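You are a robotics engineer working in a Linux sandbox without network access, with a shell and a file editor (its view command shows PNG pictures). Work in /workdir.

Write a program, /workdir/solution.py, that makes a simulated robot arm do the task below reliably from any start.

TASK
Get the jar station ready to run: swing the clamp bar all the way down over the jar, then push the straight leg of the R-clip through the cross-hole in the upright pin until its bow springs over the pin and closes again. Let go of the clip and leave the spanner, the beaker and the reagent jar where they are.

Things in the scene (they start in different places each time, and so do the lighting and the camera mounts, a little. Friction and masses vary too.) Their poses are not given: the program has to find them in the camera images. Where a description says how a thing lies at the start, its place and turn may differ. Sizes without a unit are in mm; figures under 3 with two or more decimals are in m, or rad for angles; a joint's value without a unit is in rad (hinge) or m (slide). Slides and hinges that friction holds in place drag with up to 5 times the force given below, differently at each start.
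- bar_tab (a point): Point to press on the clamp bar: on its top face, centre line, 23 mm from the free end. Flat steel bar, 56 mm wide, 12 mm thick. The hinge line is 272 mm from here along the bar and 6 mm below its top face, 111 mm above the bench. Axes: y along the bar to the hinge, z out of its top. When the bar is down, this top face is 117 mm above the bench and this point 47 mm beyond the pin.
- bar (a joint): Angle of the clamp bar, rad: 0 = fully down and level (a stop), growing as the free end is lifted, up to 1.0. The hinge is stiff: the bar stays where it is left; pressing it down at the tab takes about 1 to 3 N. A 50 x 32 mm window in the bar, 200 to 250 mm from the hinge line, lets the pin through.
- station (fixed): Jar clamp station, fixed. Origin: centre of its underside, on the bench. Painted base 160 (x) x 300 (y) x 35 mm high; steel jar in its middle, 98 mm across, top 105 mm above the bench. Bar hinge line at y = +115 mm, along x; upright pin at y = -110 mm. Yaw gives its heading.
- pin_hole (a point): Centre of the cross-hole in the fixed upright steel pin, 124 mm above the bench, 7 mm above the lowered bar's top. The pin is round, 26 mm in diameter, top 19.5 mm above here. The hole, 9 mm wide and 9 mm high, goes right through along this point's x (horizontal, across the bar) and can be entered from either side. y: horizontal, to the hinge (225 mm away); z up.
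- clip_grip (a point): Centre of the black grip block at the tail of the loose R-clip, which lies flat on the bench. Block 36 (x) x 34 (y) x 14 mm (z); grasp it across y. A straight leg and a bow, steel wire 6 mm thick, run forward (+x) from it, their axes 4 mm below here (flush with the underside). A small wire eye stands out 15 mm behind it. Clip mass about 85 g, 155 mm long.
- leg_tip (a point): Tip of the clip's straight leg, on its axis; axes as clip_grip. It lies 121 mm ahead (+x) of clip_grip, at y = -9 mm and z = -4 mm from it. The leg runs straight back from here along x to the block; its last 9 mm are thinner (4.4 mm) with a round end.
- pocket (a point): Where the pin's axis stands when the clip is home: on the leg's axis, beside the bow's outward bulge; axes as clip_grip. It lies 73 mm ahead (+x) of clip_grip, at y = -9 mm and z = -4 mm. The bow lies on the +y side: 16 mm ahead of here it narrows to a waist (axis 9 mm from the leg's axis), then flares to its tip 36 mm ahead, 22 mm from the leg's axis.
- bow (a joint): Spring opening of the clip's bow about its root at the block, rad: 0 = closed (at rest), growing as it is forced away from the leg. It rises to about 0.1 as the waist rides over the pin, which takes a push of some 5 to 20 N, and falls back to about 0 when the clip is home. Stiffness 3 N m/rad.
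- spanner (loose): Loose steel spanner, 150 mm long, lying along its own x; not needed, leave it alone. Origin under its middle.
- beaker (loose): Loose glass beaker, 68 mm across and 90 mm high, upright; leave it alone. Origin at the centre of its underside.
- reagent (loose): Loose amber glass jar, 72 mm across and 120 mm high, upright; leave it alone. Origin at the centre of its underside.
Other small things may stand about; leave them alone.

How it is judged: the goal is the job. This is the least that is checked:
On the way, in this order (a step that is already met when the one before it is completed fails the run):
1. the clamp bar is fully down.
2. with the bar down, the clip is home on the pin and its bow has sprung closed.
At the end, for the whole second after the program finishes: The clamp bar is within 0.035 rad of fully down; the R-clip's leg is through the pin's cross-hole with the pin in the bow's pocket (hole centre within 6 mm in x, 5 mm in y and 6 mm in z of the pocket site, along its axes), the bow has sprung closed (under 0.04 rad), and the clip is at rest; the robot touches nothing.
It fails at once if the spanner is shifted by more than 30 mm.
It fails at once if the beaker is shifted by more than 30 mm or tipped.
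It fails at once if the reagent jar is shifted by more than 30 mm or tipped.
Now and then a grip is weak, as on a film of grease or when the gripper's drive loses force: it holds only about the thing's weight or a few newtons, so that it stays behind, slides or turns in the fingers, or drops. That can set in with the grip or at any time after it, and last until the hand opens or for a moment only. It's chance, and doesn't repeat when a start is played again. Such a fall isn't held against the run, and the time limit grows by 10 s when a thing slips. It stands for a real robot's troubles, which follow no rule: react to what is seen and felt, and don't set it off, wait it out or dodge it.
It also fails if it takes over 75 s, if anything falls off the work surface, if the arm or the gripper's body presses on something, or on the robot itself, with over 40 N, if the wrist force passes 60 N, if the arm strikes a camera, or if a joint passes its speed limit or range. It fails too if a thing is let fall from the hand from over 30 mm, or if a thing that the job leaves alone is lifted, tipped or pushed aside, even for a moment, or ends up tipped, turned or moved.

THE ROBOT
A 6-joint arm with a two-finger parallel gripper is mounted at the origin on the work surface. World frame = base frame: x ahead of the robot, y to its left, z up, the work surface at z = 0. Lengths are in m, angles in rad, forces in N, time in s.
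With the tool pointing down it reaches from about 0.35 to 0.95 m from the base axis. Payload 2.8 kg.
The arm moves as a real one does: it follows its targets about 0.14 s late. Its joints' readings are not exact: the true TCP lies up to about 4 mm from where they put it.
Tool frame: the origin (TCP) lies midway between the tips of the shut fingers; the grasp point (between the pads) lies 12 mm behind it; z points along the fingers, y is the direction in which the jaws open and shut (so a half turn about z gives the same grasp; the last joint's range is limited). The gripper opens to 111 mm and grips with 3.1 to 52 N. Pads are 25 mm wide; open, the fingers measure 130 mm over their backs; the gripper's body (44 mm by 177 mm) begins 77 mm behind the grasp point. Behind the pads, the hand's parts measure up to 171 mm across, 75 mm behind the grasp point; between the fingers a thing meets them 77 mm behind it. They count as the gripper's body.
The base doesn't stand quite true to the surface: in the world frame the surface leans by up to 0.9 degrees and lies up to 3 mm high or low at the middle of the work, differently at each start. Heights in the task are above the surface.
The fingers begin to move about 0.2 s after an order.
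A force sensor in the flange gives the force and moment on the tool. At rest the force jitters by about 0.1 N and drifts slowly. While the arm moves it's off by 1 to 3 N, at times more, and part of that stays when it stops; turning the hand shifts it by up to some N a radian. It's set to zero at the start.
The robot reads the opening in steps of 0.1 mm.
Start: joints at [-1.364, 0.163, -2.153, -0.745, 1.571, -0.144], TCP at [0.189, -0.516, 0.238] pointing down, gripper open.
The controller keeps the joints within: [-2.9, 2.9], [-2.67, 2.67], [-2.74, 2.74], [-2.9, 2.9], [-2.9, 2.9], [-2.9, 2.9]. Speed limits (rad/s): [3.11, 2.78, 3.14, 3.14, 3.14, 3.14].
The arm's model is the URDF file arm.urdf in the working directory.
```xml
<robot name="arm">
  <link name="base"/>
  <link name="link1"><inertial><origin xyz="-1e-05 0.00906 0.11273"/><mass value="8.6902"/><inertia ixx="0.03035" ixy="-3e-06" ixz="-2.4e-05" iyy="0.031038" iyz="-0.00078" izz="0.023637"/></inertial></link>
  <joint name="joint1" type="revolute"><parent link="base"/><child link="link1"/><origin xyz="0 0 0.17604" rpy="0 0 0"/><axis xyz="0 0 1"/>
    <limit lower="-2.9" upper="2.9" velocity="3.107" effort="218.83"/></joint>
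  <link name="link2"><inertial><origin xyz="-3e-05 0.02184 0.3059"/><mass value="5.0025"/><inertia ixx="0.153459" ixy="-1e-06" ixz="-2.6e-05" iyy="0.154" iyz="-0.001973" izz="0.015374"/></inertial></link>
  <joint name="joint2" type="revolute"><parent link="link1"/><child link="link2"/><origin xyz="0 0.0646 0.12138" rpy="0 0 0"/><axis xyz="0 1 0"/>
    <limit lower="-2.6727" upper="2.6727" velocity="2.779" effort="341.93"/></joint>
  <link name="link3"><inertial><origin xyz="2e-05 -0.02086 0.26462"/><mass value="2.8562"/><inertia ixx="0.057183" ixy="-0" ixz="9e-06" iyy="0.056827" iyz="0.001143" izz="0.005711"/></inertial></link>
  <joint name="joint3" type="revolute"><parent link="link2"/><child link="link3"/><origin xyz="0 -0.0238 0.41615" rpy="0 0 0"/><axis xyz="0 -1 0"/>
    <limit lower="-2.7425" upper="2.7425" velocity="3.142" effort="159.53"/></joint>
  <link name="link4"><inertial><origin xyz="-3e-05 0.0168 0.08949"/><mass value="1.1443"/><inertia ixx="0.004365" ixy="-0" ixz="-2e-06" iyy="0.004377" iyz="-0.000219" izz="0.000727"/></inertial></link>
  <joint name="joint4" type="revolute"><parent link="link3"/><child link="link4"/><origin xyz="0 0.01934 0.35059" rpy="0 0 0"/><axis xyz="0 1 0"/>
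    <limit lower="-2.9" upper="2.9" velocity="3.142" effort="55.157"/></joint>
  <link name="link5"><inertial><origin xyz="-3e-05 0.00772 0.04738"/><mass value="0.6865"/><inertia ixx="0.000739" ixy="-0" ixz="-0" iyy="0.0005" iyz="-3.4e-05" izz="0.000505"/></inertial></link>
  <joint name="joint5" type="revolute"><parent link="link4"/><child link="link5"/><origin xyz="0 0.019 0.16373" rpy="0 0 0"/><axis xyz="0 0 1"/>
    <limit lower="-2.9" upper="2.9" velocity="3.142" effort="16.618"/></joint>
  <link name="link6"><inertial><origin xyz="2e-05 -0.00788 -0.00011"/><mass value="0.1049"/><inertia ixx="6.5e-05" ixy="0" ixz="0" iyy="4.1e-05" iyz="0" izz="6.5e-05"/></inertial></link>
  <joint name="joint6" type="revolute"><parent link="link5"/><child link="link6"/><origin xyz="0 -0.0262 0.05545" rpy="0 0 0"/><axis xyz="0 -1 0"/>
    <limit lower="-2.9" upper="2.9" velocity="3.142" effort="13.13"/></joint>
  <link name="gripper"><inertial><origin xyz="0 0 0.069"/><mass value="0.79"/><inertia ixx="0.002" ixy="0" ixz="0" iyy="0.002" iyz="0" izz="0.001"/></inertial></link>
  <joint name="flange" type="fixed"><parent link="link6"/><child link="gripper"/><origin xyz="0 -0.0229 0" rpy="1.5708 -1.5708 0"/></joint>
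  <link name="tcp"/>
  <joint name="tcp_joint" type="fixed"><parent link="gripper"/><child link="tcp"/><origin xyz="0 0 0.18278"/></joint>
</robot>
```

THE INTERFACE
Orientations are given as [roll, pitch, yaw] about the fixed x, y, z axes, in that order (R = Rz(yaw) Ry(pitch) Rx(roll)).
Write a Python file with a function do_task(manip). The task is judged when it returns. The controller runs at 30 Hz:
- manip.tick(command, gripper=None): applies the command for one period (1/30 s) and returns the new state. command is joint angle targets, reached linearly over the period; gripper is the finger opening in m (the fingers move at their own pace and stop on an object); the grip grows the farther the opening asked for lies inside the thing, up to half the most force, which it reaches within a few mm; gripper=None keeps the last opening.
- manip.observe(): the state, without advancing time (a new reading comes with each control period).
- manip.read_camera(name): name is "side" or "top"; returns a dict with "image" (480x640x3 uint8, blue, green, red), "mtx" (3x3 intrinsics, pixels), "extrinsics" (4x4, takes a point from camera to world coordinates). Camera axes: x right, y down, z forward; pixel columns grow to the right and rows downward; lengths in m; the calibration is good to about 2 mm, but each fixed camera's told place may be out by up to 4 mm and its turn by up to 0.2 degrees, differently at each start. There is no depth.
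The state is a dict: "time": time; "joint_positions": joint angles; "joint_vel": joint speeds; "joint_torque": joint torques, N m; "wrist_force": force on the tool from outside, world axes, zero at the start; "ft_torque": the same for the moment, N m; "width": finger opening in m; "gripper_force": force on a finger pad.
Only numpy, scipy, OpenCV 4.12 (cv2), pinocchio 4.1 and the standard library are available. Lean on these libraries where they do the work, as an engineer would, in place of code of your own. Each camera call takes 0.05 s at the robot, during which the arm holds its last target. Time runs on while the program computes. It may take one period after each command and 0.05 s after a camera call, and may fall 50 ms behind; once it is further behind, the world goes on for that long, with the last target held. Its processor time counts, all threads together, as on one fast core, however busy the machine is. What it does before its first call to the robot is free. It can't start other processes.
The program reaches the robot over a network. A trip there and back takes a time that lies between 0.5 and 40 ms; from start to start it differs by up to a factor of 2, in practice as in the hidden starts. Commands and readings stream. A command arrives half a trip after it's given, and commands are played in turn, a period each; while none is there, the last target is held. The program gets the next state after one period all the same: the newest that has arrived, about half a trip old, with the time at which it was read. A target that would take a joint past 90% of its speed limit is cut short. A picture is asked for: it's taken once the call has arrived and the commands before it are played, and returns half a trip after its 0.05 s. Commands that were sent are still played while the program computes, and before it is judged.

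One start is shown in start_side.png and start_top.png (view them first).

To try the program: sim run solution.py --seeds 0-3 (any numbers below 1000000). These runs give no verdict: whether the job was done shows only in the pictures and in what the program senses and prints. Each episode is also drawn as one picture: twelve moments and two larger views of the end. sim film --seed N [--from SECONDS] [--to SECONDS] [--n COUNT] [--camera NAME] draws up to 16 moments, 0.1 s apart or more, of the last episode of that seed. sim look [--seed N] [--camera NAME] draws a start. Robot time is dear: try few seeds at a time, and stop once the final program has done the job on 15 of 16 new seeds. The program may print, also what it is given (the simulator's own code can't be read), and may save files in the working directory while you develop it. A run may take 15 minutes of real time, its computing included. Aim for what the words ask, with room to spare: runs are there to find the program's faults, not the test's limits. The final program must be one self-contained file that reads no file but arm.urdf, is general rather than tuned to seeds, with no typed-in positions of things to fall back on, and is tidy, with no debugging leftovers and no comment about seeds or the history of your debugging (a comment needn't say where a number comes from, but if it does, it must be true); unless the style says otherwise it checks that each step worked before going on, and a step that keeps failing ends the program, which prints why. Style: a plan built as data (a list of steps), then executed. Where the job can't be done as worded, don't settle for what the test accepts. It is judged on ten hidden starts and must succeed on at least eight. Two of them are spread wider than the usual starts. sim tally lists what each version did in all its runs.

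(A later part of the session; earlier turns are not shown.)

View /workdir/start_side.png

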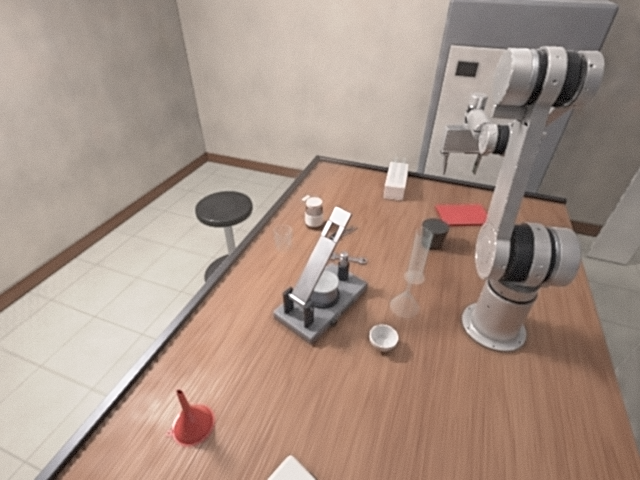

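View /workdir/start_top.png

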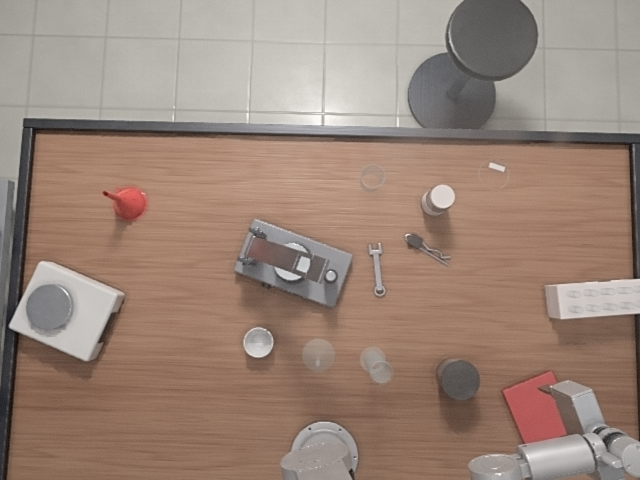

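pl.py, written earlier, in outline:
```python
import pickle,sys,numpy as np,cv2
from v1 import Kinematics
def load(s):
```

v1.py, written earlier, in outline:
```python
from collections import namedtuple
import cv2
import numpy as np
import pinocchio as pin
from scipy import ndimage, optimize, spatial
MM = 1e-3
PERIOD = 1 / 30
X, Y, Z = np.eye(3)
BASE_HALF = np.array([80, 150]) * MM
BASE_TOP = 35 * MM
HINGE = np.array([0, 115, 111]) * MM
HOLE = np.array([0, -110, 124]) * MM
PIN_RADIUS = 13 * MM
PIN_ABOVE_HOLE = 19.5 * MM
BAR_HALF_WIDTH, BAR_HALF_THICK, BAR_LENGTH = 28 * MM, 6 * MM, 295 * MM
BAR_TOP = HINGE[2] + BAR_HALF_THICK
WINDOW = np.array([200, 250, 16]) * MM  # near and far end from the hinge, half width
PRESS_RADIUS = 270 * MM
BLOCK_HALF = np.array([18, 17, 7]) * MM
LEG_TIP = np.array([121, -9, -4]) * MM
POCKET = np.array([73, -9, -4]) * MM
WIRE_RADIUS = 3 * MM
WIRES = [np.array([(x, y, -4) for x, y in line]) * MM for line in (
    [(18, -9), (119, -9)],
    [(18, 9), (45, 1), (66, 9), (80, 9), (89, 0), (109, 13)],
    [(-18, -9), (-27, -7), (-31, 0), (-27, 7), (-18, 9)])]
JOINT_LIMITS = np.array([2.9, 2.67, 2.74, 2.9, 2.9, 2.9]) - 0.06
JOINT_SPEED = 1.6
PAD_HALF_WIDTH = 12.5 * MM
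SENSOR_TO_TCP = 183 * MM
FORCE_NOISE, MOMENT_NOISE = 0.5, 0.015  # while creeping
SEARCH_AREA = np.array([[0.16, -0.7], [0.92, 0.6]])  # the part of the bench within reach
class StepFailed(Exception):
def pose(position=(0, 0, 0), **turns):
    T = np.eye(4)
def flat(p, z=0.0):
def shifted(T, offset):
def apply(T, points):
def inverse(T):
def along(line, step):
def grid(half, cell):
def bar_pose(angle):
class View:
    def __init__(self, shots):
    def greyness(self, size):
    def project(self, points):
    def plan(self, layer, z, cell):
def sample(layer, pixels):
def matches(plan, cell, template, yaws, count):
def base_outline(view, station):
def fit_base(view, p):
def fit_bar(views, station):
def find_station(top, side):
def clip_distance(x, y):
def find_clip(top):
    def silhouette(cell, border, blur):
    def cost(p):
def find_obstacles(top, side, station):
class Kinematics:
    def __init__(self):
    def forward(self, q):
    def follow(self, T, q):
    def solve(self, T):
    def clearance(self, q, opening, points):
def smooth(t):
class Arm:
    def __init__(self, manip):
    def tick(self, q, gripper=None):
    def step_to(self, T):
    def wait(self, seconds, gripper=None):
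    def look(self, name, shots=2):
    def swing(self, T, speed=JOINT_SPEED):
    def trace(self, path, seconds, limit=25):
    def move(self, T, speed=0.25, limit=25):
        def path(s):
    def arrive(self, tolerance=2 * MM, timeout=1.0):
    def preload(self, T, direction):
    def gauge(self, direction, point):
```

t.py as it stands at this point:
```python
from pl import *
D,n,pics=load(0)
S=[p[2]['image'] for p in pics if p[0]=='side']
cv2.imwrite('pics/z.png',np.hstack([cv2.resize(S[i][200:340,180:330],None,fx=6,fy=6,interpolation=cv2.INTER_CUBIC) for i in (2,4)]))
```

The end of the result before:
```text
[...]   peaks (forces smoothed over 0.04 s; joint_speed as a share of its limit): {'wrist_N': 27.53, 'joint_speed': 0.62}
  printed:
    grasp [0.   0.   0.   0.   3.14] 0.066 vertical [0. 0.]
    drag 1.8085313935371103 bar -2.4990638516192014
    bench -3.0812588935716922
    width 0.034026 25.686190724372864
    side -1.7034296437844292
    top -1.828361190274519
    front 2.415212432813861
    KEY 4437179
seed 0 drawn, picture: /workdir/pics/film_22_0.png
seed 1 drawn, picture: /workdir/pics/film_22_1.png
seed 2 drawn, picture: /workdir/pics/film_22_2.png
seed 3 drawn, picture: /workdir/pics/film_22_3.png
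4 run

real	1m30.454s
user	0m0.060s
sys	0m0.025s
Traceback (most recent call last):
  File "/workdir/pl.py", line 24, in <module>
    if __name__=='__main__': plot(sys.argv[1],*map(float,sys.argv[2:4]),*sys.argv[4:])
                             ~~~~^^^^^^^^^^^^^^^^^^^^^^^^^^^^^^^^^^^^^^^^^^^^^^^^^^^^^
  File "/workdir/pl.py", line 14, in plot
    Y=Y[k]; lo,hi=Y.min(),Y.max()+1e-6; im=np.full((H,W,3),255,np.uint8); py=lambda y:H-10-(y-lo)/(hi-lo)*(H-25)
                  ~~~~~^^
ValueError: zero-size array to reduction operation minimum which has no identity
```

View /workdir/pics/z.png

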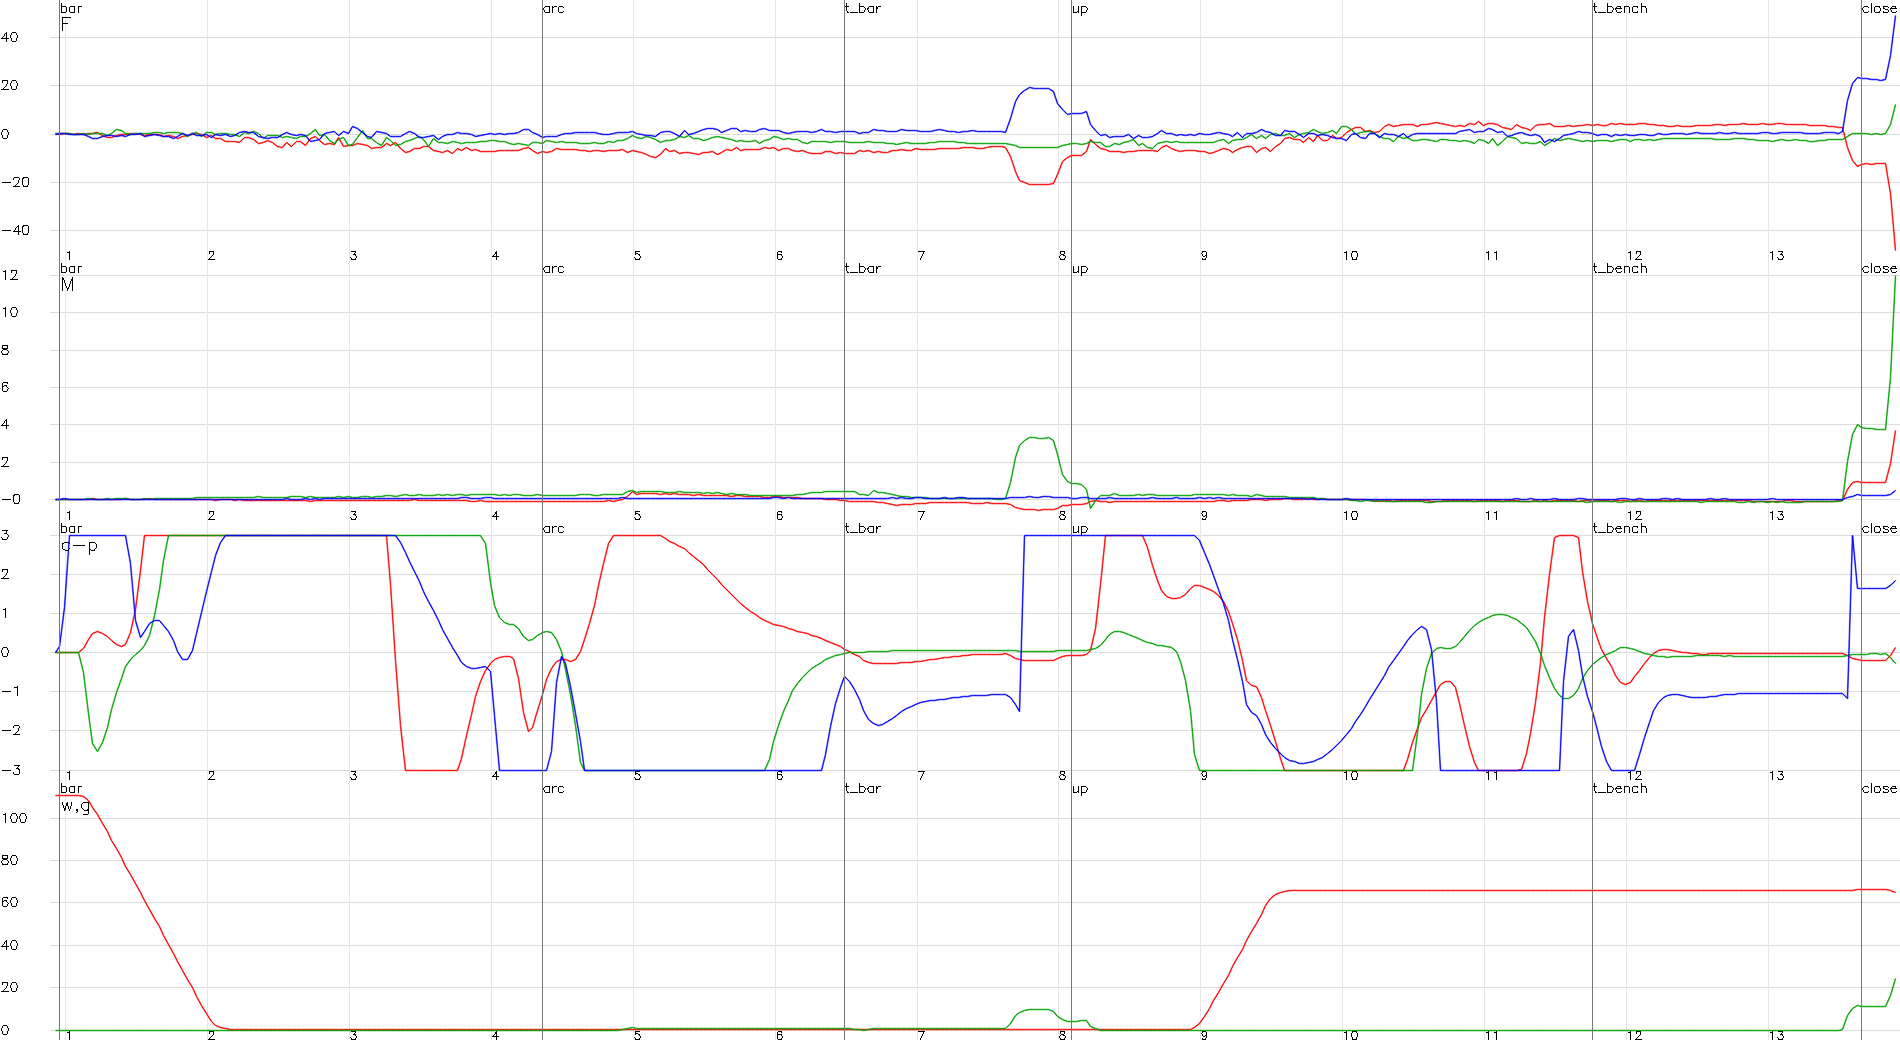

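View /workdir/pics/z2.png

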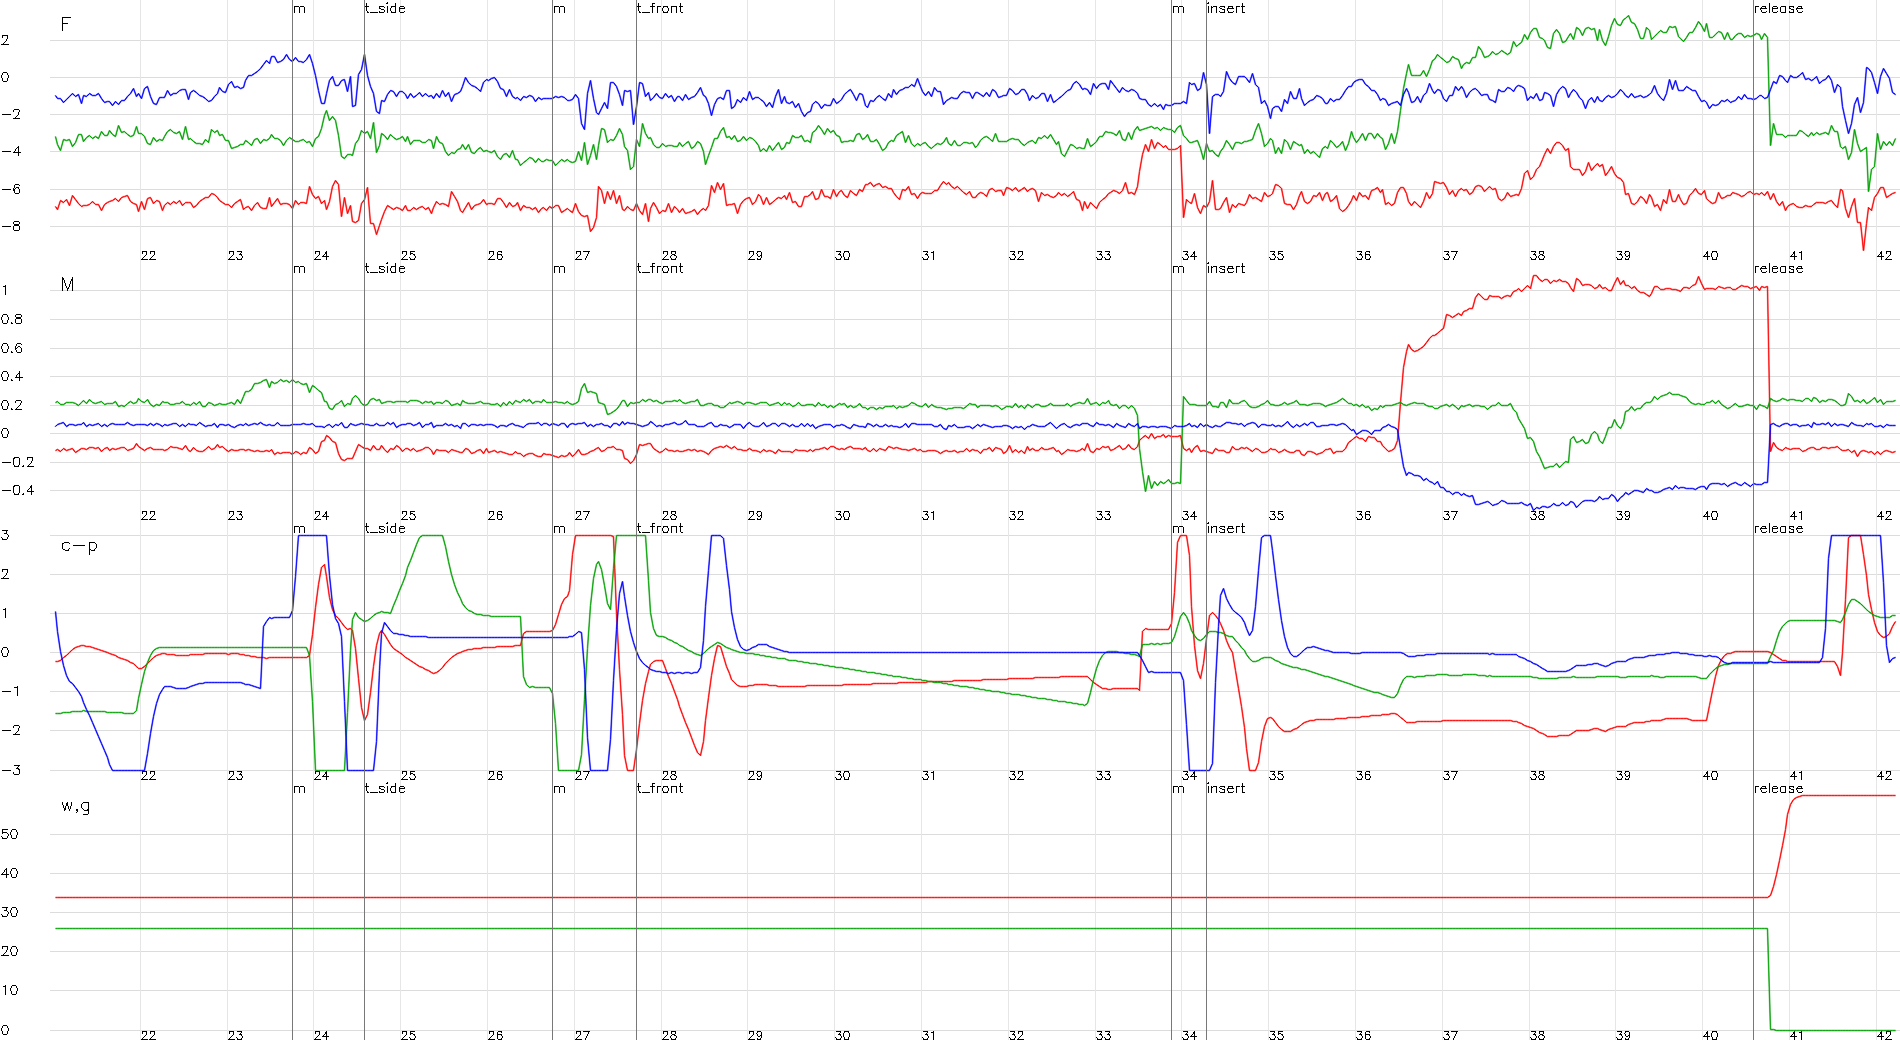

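```bash
cd /workdir; python3 pl.py 1 11 99; python3 pl.py 2 18 99 pics/z2.png; python3 pl.py 3 17 99 pics/z3.png; cat > t.py <<'E'
from pl import *
from v1 import *
import sys
rows=[]
for s in map(int,sys.argv[1:]):
    D,n,pics=load(s); I=pics[-1][2]; c=apply(I['station'],HOLE); row=[]
    S=[p[2] for p in pics if p[0]=='side']; T=[p[2] for p in pics if p[0]=='top']
    for sh,cc in ((S[4],I['clip'][:3,3]),(T[2],I['clip'][:3,3]),(S[5],c+[0,0,.1]),(S[-1],c),(T[-1],c)):
        u=View([sh]).project(cc).astype(int); row.append(cv2.resize(sh['image'][u[1]-48:u[1]+48,u[0]-48:u[0]+48],None,fx=4,fy=4,interpolation=cv2.INTER_CUBIC))
    rows.append(np.hstack(row))
cv2.imwrite('pics/z4.png',np.vstack(rows))
E
python3 t.py 1 2 3
```

View /workdir/pics/z.png

View /workdir/pics/z2.png

View /workdir/pics/z3.png

View /workdir/pics/z4.png

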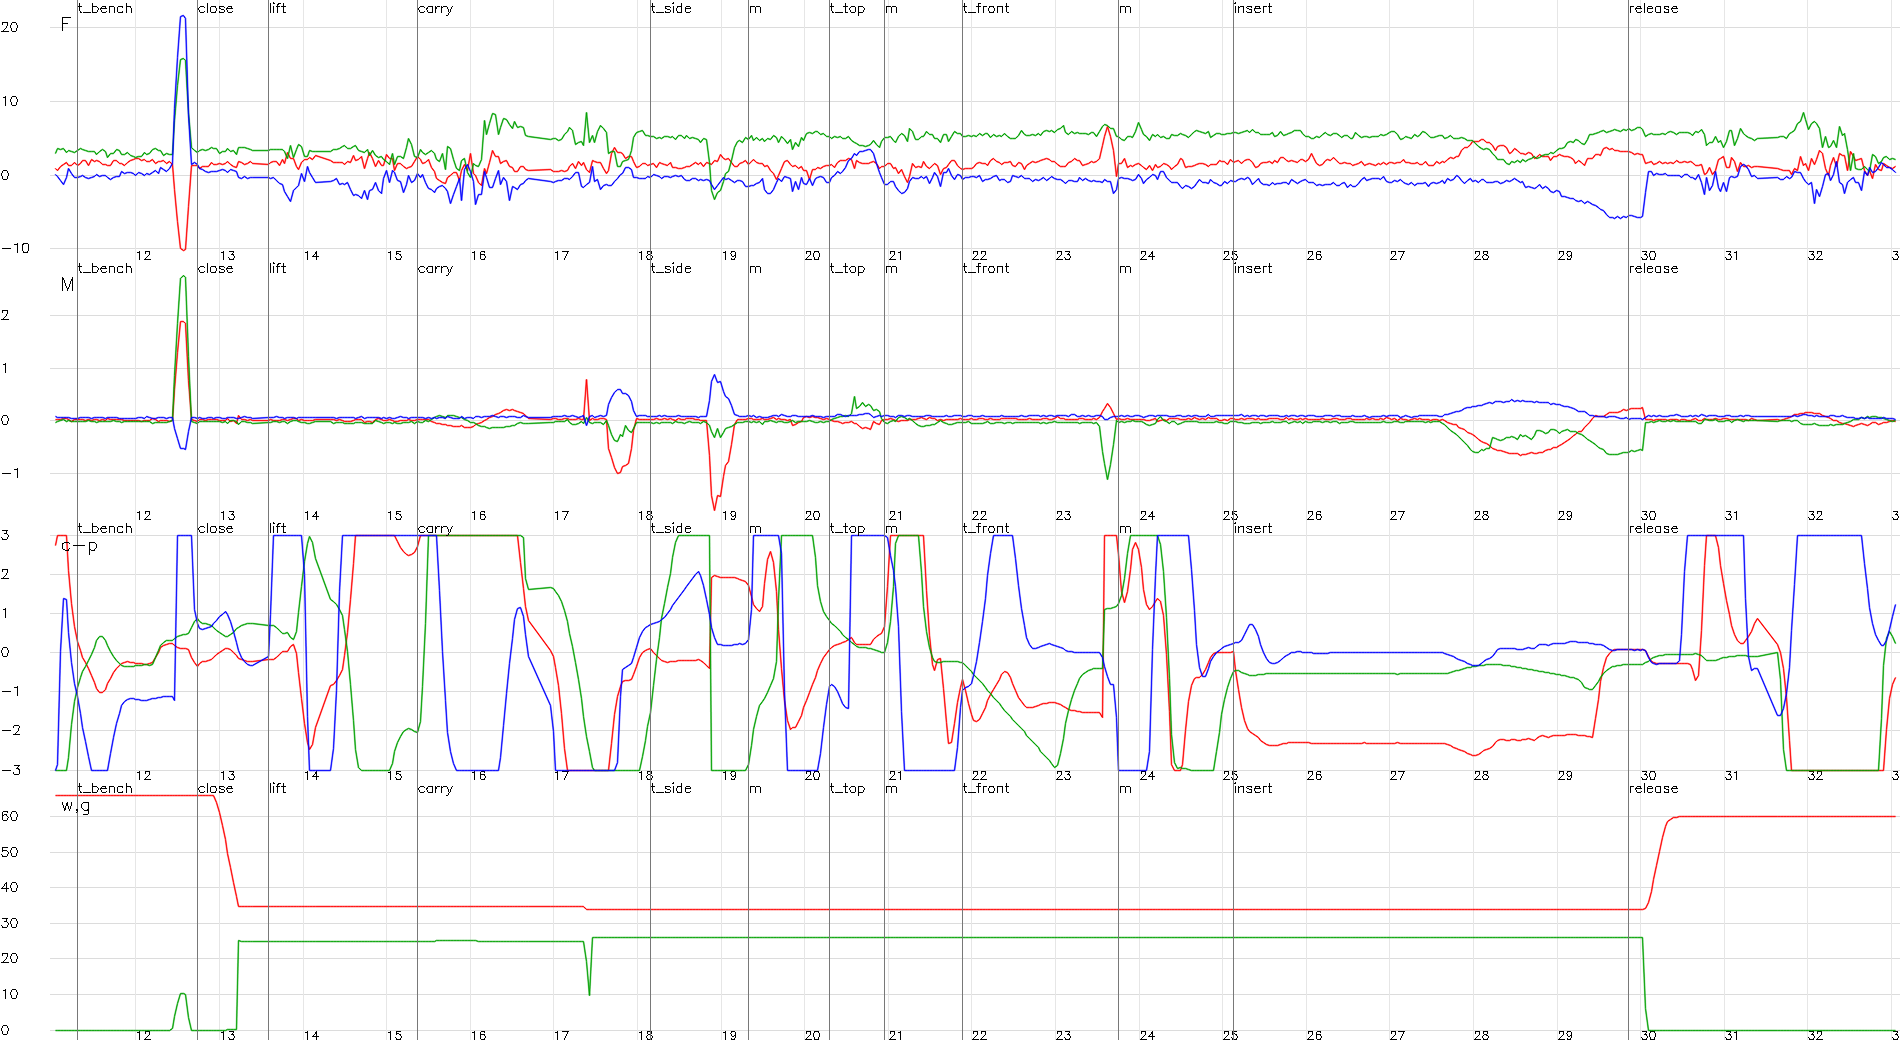

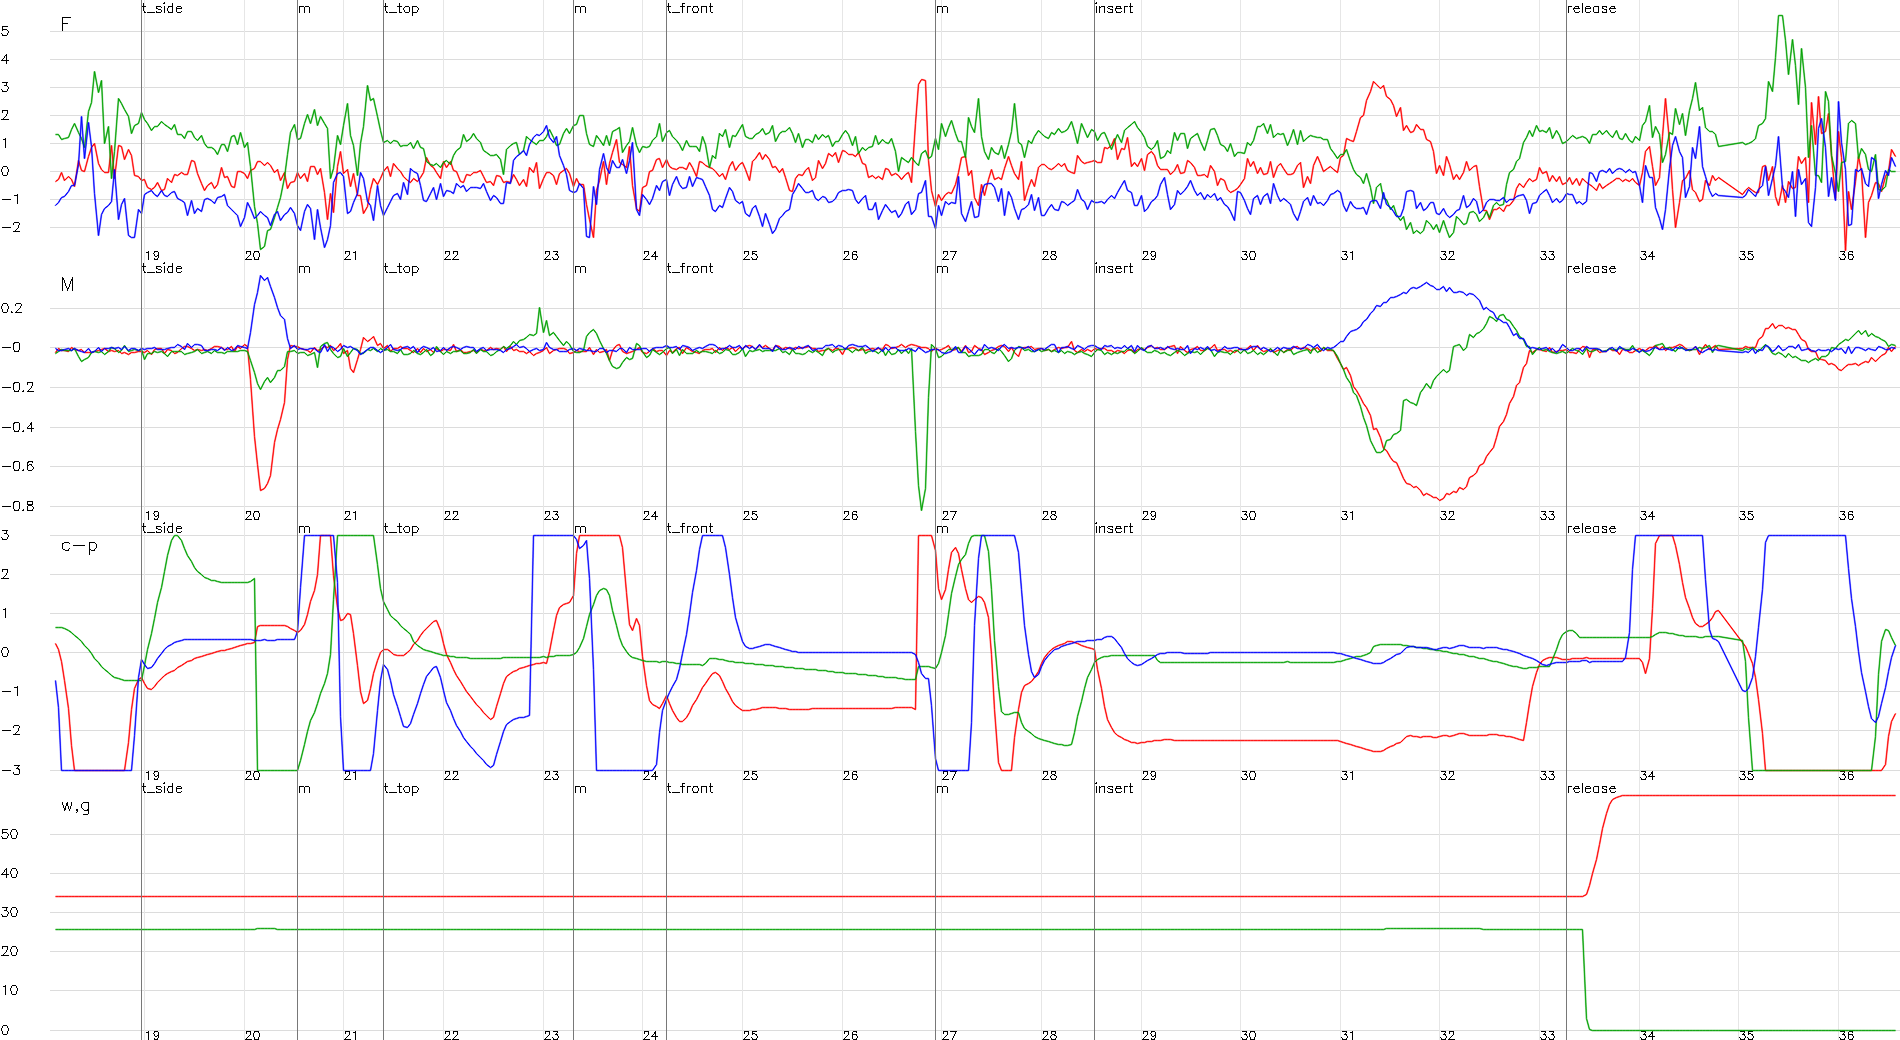

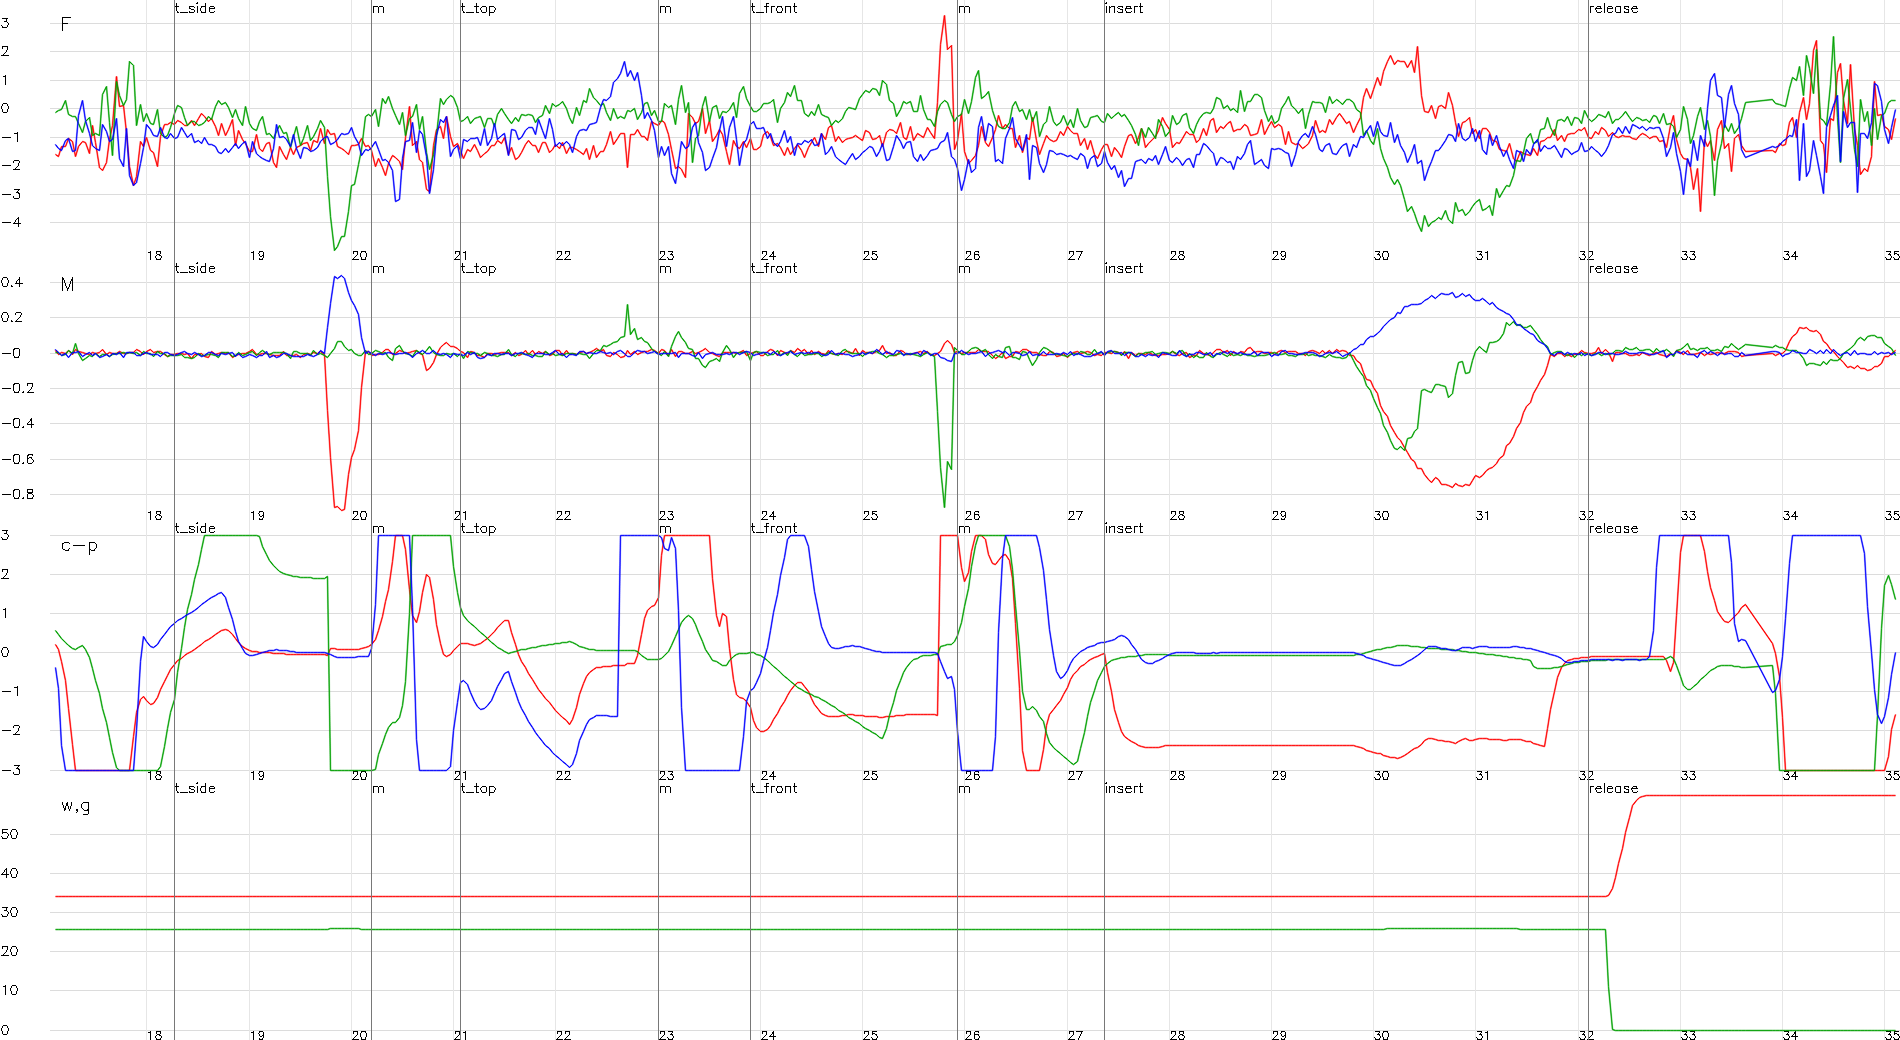

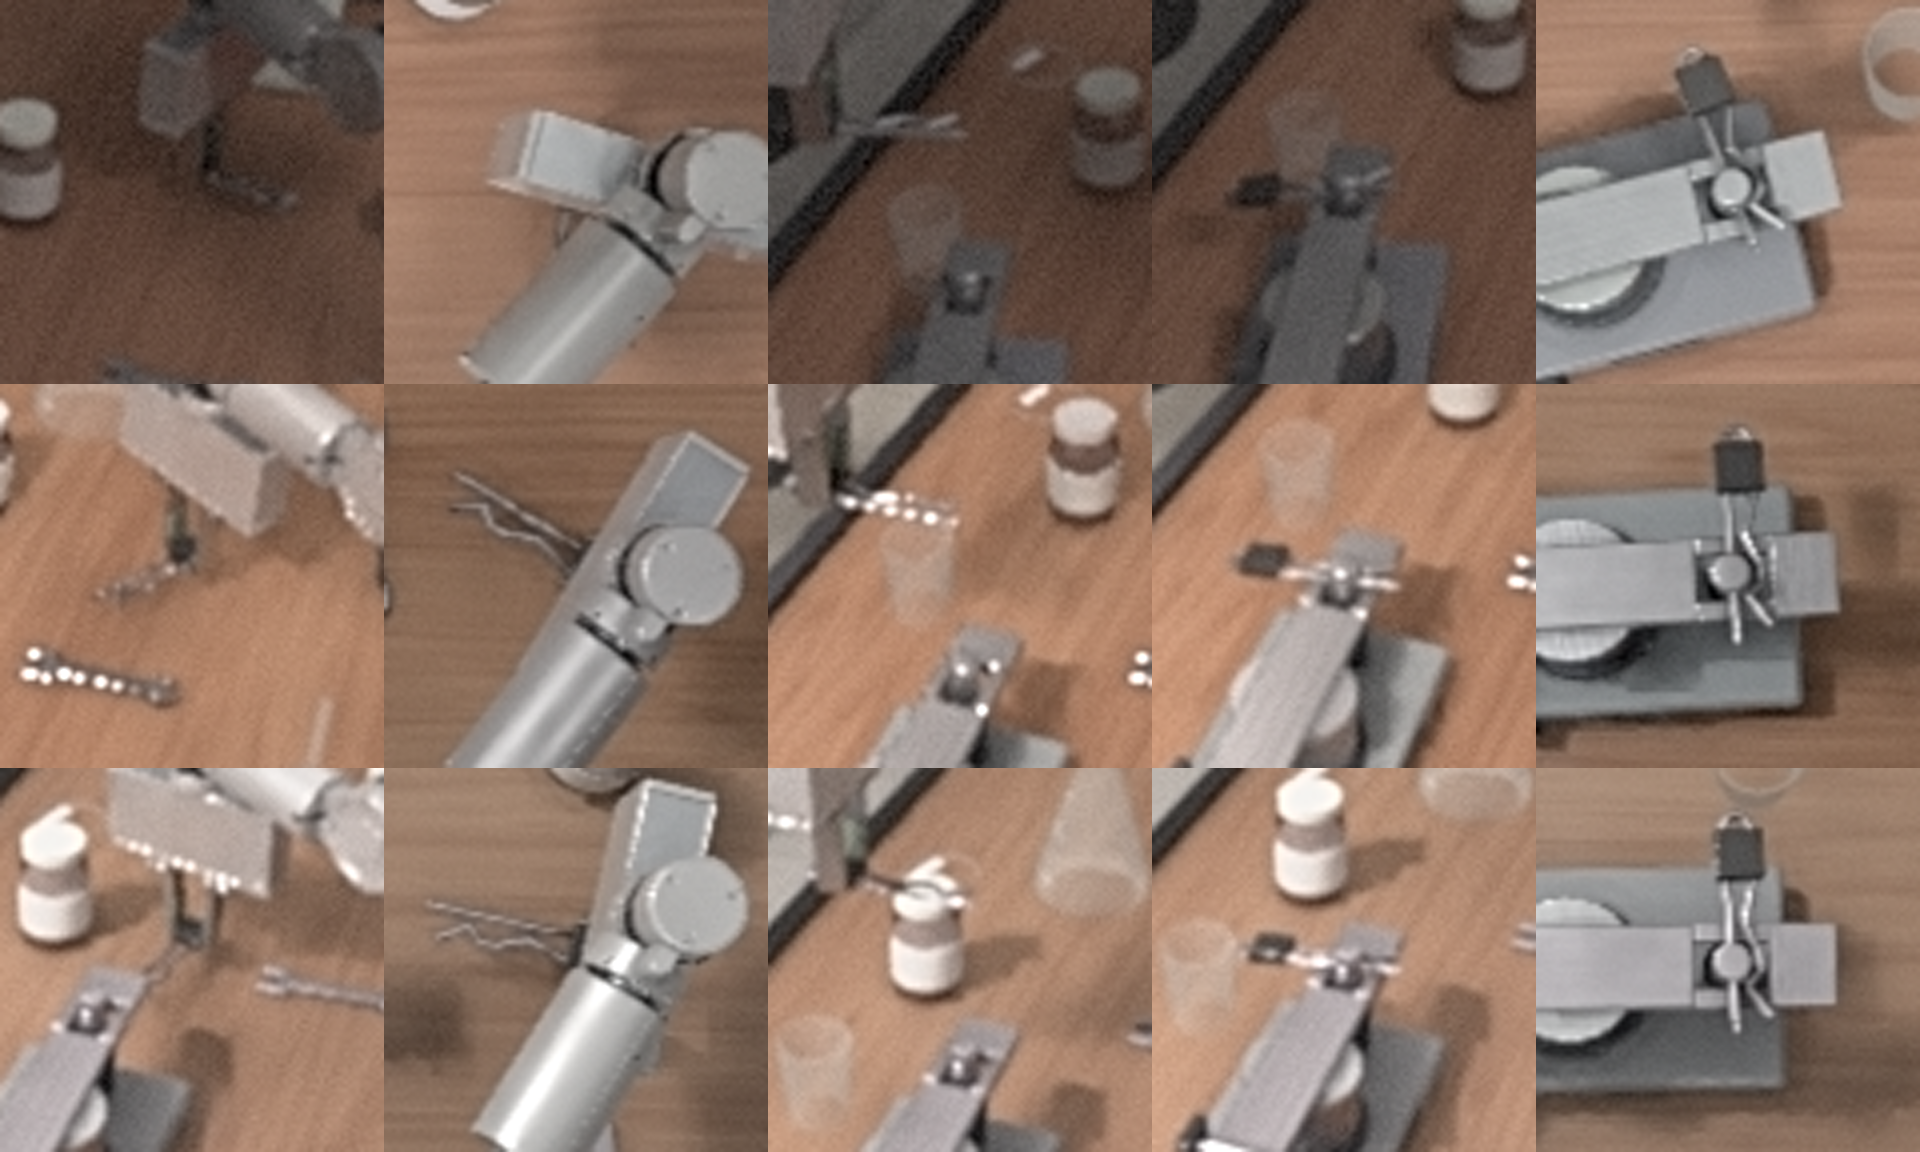

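```bash
cd /workdir; cat > t2.py <<'E'
from pl import *
np.set_printoptions(precision=2,suppress=True,linewidth=200)
for s in (1,2,3):
    D,n,pics=load(s); i=[k for k,(j,t) in enumerate(n) if t=='t_top'][0]; a,b=n[i][0],n[i+1][0]; print(s)
    F0=np.median(D['F'][a-8:a+8],0);M0=np.median(D['M'][a-8:a+8],0)
    for k in range(max(b-30,a),b+8): print('%.2f'%D['t'][k],D['p'][k]-D['p'][b],D['F'][k]-F0,D['M'][k]-M0)
E
python3 t2.py
```

```text
1
20.29 [ 0.42 -0.85 -0.01] [ 0.05 -0.08 -0.66] [-0.   -0.   -0.01]
20.32 [ 0.36 -0.78 -0.33] [ 0.27 -0.27 -0.01] [-0.02  0.03  0.  ]
20.36 [ 0.32 -0.71 -0.55] [-0.14 -0.01  0.26] [-0.04  0.04  0.  ]
20.39 [ 0.29 -0.64 -0.68] [ 0.54 -0.23  0.85] [-0.05  0.06  0.03]
20.43 [ 0.27 -0.57 -0.78] [0.82 0.01 0.47] [-0.06  0.08  0.03]
20.46 [ 0.25 -0.5  -0.9 ] [ 0.82 -0.28  0.82] [-0.07  0.09  0.01]
20.49 [ 0.21 -0.42 -1.08] [ 0.75 -0.28  1.38] [-0.05  0.1   0.  ]
20.52 [ 0.17 -0.35 -1.32] [ 1.   -0.1   2.28] [-0.06  0.09  0.  ]
20.56 [ 0.11 -0.29 -1.61] [ 0.87 -0.57  2.53] [-0.05  0.15  0.  ]
20.59 [ 0.23 -0.23 -1.78] [-0.34 -0.92  3.23] [-0.08  0.46  0.01]
20.62 [ 0.29 -0.19 -1.84] [ 0.82 -0.94  3.01] [-0.08  0.24  0.01]
20.66 [ 0.3  -0.17 -1.82] [ 0.56 -1.25  3.53] [-0.14  0.27  0.02]
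20.69 [ 0.29 -0.15 -1.82] [ 0.3  -1.33  3.59] [-0.18  0.34  0.03]
20.73 [ 0.29 -0.15 -1.82] [ 0.31 -1.37  3.61] [-0.16  0.28  0.05]
20.76 [ 0.29 -0.14 -1.82] [ 0.36 -1.25  3.79] [-0.17  0.31  0.05]
20.79 [ 0.29 -0.14 -1.82] [ 0.51 -1.08  3.75] [-0.19  0.3   0.04]
20.82 [ 0.17 -0.1  -1.78] [ 0.67 -0.62  3.29] [-0.04  0.2  -0.02]
20.86 [ 0.08 -0.07 -1.5 ] [ 0.32 -1.1   1.95] [-0.08  0.22 -0.01]
20.89 [ 0.04 -0.05 -1.06] [-0.38 -1.61  0.7 ] [-0.09  0.19  0.01]
20.93 [ 0.01 -0.02 -0.54] [-0.11 -0.7  -0.07] [-0.03  0.05 -0.  ]
20.96 [0. 0. 0.] [ 0.02 -0.15 -0.93] [ 0.   -0.03  0.  ]
20.99 [0.03 0.01 0.56] [ 0.42 -0.12 -0.9 ] [-0.01 -0.04  0.01]
21.02 [0.11 0.03 1.1 ] [ 0.31 -0.11 -0.61] [ 0.01 -0.02  0.  ]
21.06 [0.29 0.05 1.63] [-0.32 -0.66 -0.57] [-0.01  0.01 -0.01]
21.09 [0.75 0.13 2.21] [-0.16 -0.85 -1.21] [-0.02 -0.   -0.02]
21.12 [1.8  0.32 3.44] [-1.   -0.01 -1.71] [-0.04  0.06  0.01]
21.16 [4.   0.7  5.82] [-0.46  0.3  -2.19] [-0.02  0.08  0.  ]
21.19 [7.6  1.32 8.86] [-1.46  0.08 -2.04] [-0.03  0.07  0.  ]
2
22.30 [2.5  0.08 2.93] [0.21 0.26 0.37] [-0.02  0.01  0.01]
22.33 [2.6  0.08 2.76] [0.21 0.08 0.36] [-0.02 -0.01 -0.01]
22.37 [2.7  0.08 2.59] [ 0.31 -0.06  0.34] [-0.01  0.01  0.  ]
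22.40 [2.79 0.08 2.41] [ 0.09 -0.34  0.49] [-0.01 -0.    0.01]
22.43 [2.89 0.09 2.23] [-0.13 -0.42  0.23] [-0.01 -0.   -0.01]
22.47 [2.98 0.09 2.05] [-0.1  -0.52 -0.1 ] [-0.   -0.02  0.  ]
22.50 [2.92 0.09 1.74] [-0.26 -0.5   0.09] [-0.01 -0.02  0.  ]
22.53 [2.64 0.08 1.19] [ 0.12 -0.49 -0.01] [-0.01 -0.   -0.  ]
22.57 [2.31 0.07 0.6 ] [ 0.07 -0.65 -0.22] [-0.01  0.01 -0.01]
22.60 [2.05 0.06 0.06] [-0.14 -1.18 -0.2 ] [ 0.    0.02 -0.02]
22.63 [ 1.89  0.06 -0.37] [-0.08 -0.3   0.56] [-0.02  0.02  0.  ]
22.67 [ 1.81  0.05 -0.74] [-0.13 -0.17  0.5 ] [0.   0.03 0.  ]
22.70 [ 1.76  0.05 -1.05] [ 0.14 -0.09  1.32] [-0.01  0.05  0.01]
22.73 [ 1.72  0.05 -1.34] [-0.03 -0.07  1.46] [-0.01  0.03  0.03]
22.77 [ 1.69  0.05 -1.63] [-0.23 -0.48  1.53] [-0.02  0.05  0.01]
22.80 [ 1.67  0.05 -1.91] [-0.03 -0.32  1.69] [-0.02  0.06  0.02]
22.83 [ 1.64  0.05 -2.19] [-0.28  0.16  1.51] [-0.03  0.07  0.01]
22.87 [ 1.61  0.05 -2.47] [0.4  0.06 1.89] [-0.02  0.08 -0.01]
22.90 [ 1.59  0.05 -2.75] [ 0.23 -0.04  2.16] [-0.04  0.08  0.  ]
22.93 [ 1.55  0.04 -3.03] [ 0.58 -0.11  2.25] [-0.03  0.09  0.  ]
22.97 [ 1.55  0.05 -3.05] [-0.37  0.03  2.21] [-0.03  0.22 -0.01]
23.00 [ 1.54  0.04 -3.07] [0.02 0.02 2.35] [-0.02  0.09  0.  ]
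23.03 [ 1.55  0.05 -3.05] [0.23 0.17 2.58] [-0.    0.15  0.03]
23.07 [ 1.24  0.04 -3.16] [0.22 0.41 2.15] [-0.03  0.08  0.01]
23.10 [ 0.71  0.02 -3.25] [0.13 0.12 1.97] [-0.02  0.09 -0.  ]
23.13 [ 0.32  0.01 -3.02] [-0.22 -0.15  2.19] [-0.01  0.07 -0.  ]
23.17 [ 0.12  0.01 -2.5 ] [ 0.19 -0.13  1.5 ] [-0.01  0.05 -0.01]
23.20 [ 0.05  0.01 -1.83] [0.29 0.29 1.16] [-0.    0.03 -0.01]
23.23 [ 0.02  0.   -1.15] [0.35 0.44 0.83] [-0.01  0.05 -0.01]
23.27 [ 0.01  0.   -0.53] [0.2  0.29 0.27] [-0.03  0.03  0.  ]
23.30 [0. 0. 0.] [-0.28  0.57  0.18] [-0.02 -0.    0.01]
23.33 [-0.   -0.    0.42] [0.03 0.61 0.22] [-0.01 -0.01 -0.01]
23.37 [-0.02 -0.    0.72] [-0.2  0.9  0.5] [-0.02 -0.01  0.  ]
23.40 [-0.12 -0.    0.79] [-0.22  0.91  0.31] [-0.02  0.    0.  ]
23.43 [-0.07  0.    0.84] [-0.94  0.27 -1.4 ] [-0.02  0.08 -0.  ]
23.47 [1.04 0.04 2.02] [-1.46 -0.13 -1.42] [-0.    0.09 -0.  ]
23.50 [3.78 0.13 4.57] [-2.08 -0.19  0.41] [-0.03  0.11 -0.01]
23.53 [8.01 0.25 7.62] [-0.42  0.2  -0.23] [-0.01  0.09 -0.01]
3
22.00 [ 2.7  -0.42  3.84] [ 0.06  0.36 -0.25] [ 0.01 -0.01  0.02]
22.03 [ 2.79 -0.43  3.66] [-0.08  0.43 -0.11] [ 0.01 -0.    0.  ]
22.07 [ 2.88 -0.45  3.48] [ 0.11  0.55 -0.23] [-0.02 -0.01  0.01]
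22.10 [ 2.97 -0.46  3.29] [-0.25  0.31 -0.08] [ 0.01  0.   -0.02]
22.13 [ 3.05 -0.47  3.1 ] [-0.06 -0.01 -0.18] [-0.01  0.   -0.  ]
22.17 [ 2.94 -0.45  2.74] [-0.04 -0.24 -0.48] [-0.01 -0.   -0.  ]
22.20 [ 2.63 -0.41  2.19] [-0.14  0.34  0.09] [-0.01 -0.   -0.01]
22.23 [ 2.29 -0.36  1.61] [-0.19  0.04  0.28] [-0.    0.    0.01]
22.27 [ 2.02 -0.31  1.09] [-0.31  0.56  0.32] [ 0.   -0.    0.01]
22.30 [ 1.85 -0.29  0.65] [-0.09  0.51  0.31] [-0.01 -0.    0.01]
22.33 [ 1.73 -0.27  0.27] [-0.46  1.02  0.5 ] [-0.   -0.03  0.01]
22.37 [ 1.66 -0.26 -0.06] [0.03 0.67 0.56] [0.01 0.   0.01]
22.40 [ 1.62 -0.25 -0.37] [-0.4   0.57  0.57] [0.02 0.02 0.01]
22.43 [ 1.6  -0.25 -0.64] [-0.17  0.41  1.11] [0.   0.02 0.02]
22.47 [ 1.59 -0.25 -0.91] [-0.2   0.47  1.39] [0.01 0.05 0.01]
22.50 [ 1.57 -0.25 -1.17] [0.04 0.15 1.37] [-0.02  0.04  0.  ]
22.53 [ 1.57 -0.24 -1.42] [ 0.52 -0.13  1.49] [-0.02  0.05  0.01]
22.57 [ 1.56 -0.24 -1.68] [0.06 0.3  1.97] [-0.    0.06 -0.  ]
22.60 [ 1.55 -0.25 -1.94] [ 0.27 -0.07  2.14] [-0.02  0.07  0.01]
22.63 [ 1.55 -0.24 -2.2 ] [0.43 0.   2.31] [-0.03  0.09  0.02]
22.67 [ 1.54 -0.24 -2.46] [ 0.45 -0.07  2.71] [-0.03  0.1   0.01]
22.70 [ 1.49 -0.24 -2.58] [-0.76  0.24  2.21] [ 0.01  0.28 -0.01]
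22.73 [ 1.51 -0.24 -2.56] [0.4  0.18 2.41] [-0.02  0.11 -0.01]
22.77 [ 1.51 -0.24 -2.54] [0.4  0.28 2.04] [0.01 0.14 0.01]
22.80 [ 1.3  -0.21 -2.51] [ 0.59 -0.08  2.32] [-0.01  0.08  0.02]
22.83 [ 0.77 -0.13 -2.55] [0.35 0.16 1.53] [-0.    0.09  0.02]
22.87 [ 0.36 -0.06 -2.32] [0.35 0.48 0.72] [0.   0.07 0.02]
22.90 [ 0.15 -0.02 -1.81] [0.18 0.51 0.92] [0.   0.06 0.  ]
22.93 [ 0.06 -0.01 -1.18] [0.87 0.06 0.67] [0.02 0.03 0.01]
22.97 [ 0.02 -0.   -0.56] [0.8  0.24 0.3 ] [0.01 0.01 0.01]
23.00 [0. 0. 0.] [ 0.73 -0.17 -0.65] [-0.01  0.   -0.  ]
23.03 [-0.   -0.    0.47] [ 0.9  -0.15 -0.26] [ 0.01 -0.01  0.01]
23.07 [-0.01 -0.    0.83] [ 0.84  0.47 -0.59] [0.01 0.01 0.  ]
23.10 [-0.08  0.01  1.  ] [ 0.4   0.33 -0.26] [-0.02 -0.02  0.  ]
23.13 [-0.24  0.04  0.86] [-0.11  0.39 -1.21] [0.01 0.04 0.01]
23.17 [ 0.32 -0.02  1.35] [-0.8  -0.27 -1.57] [-0.03  0.1   0.01]
23.20 [ 2.43 -0.01  3.15] [-0.72  0.6  -0.82] [ 0.    0.13 -0.02]
23.23 [6.26 0.   5.82] [-0.81  1.1  -0.1 ] [0.   0.09 0.  ]
```

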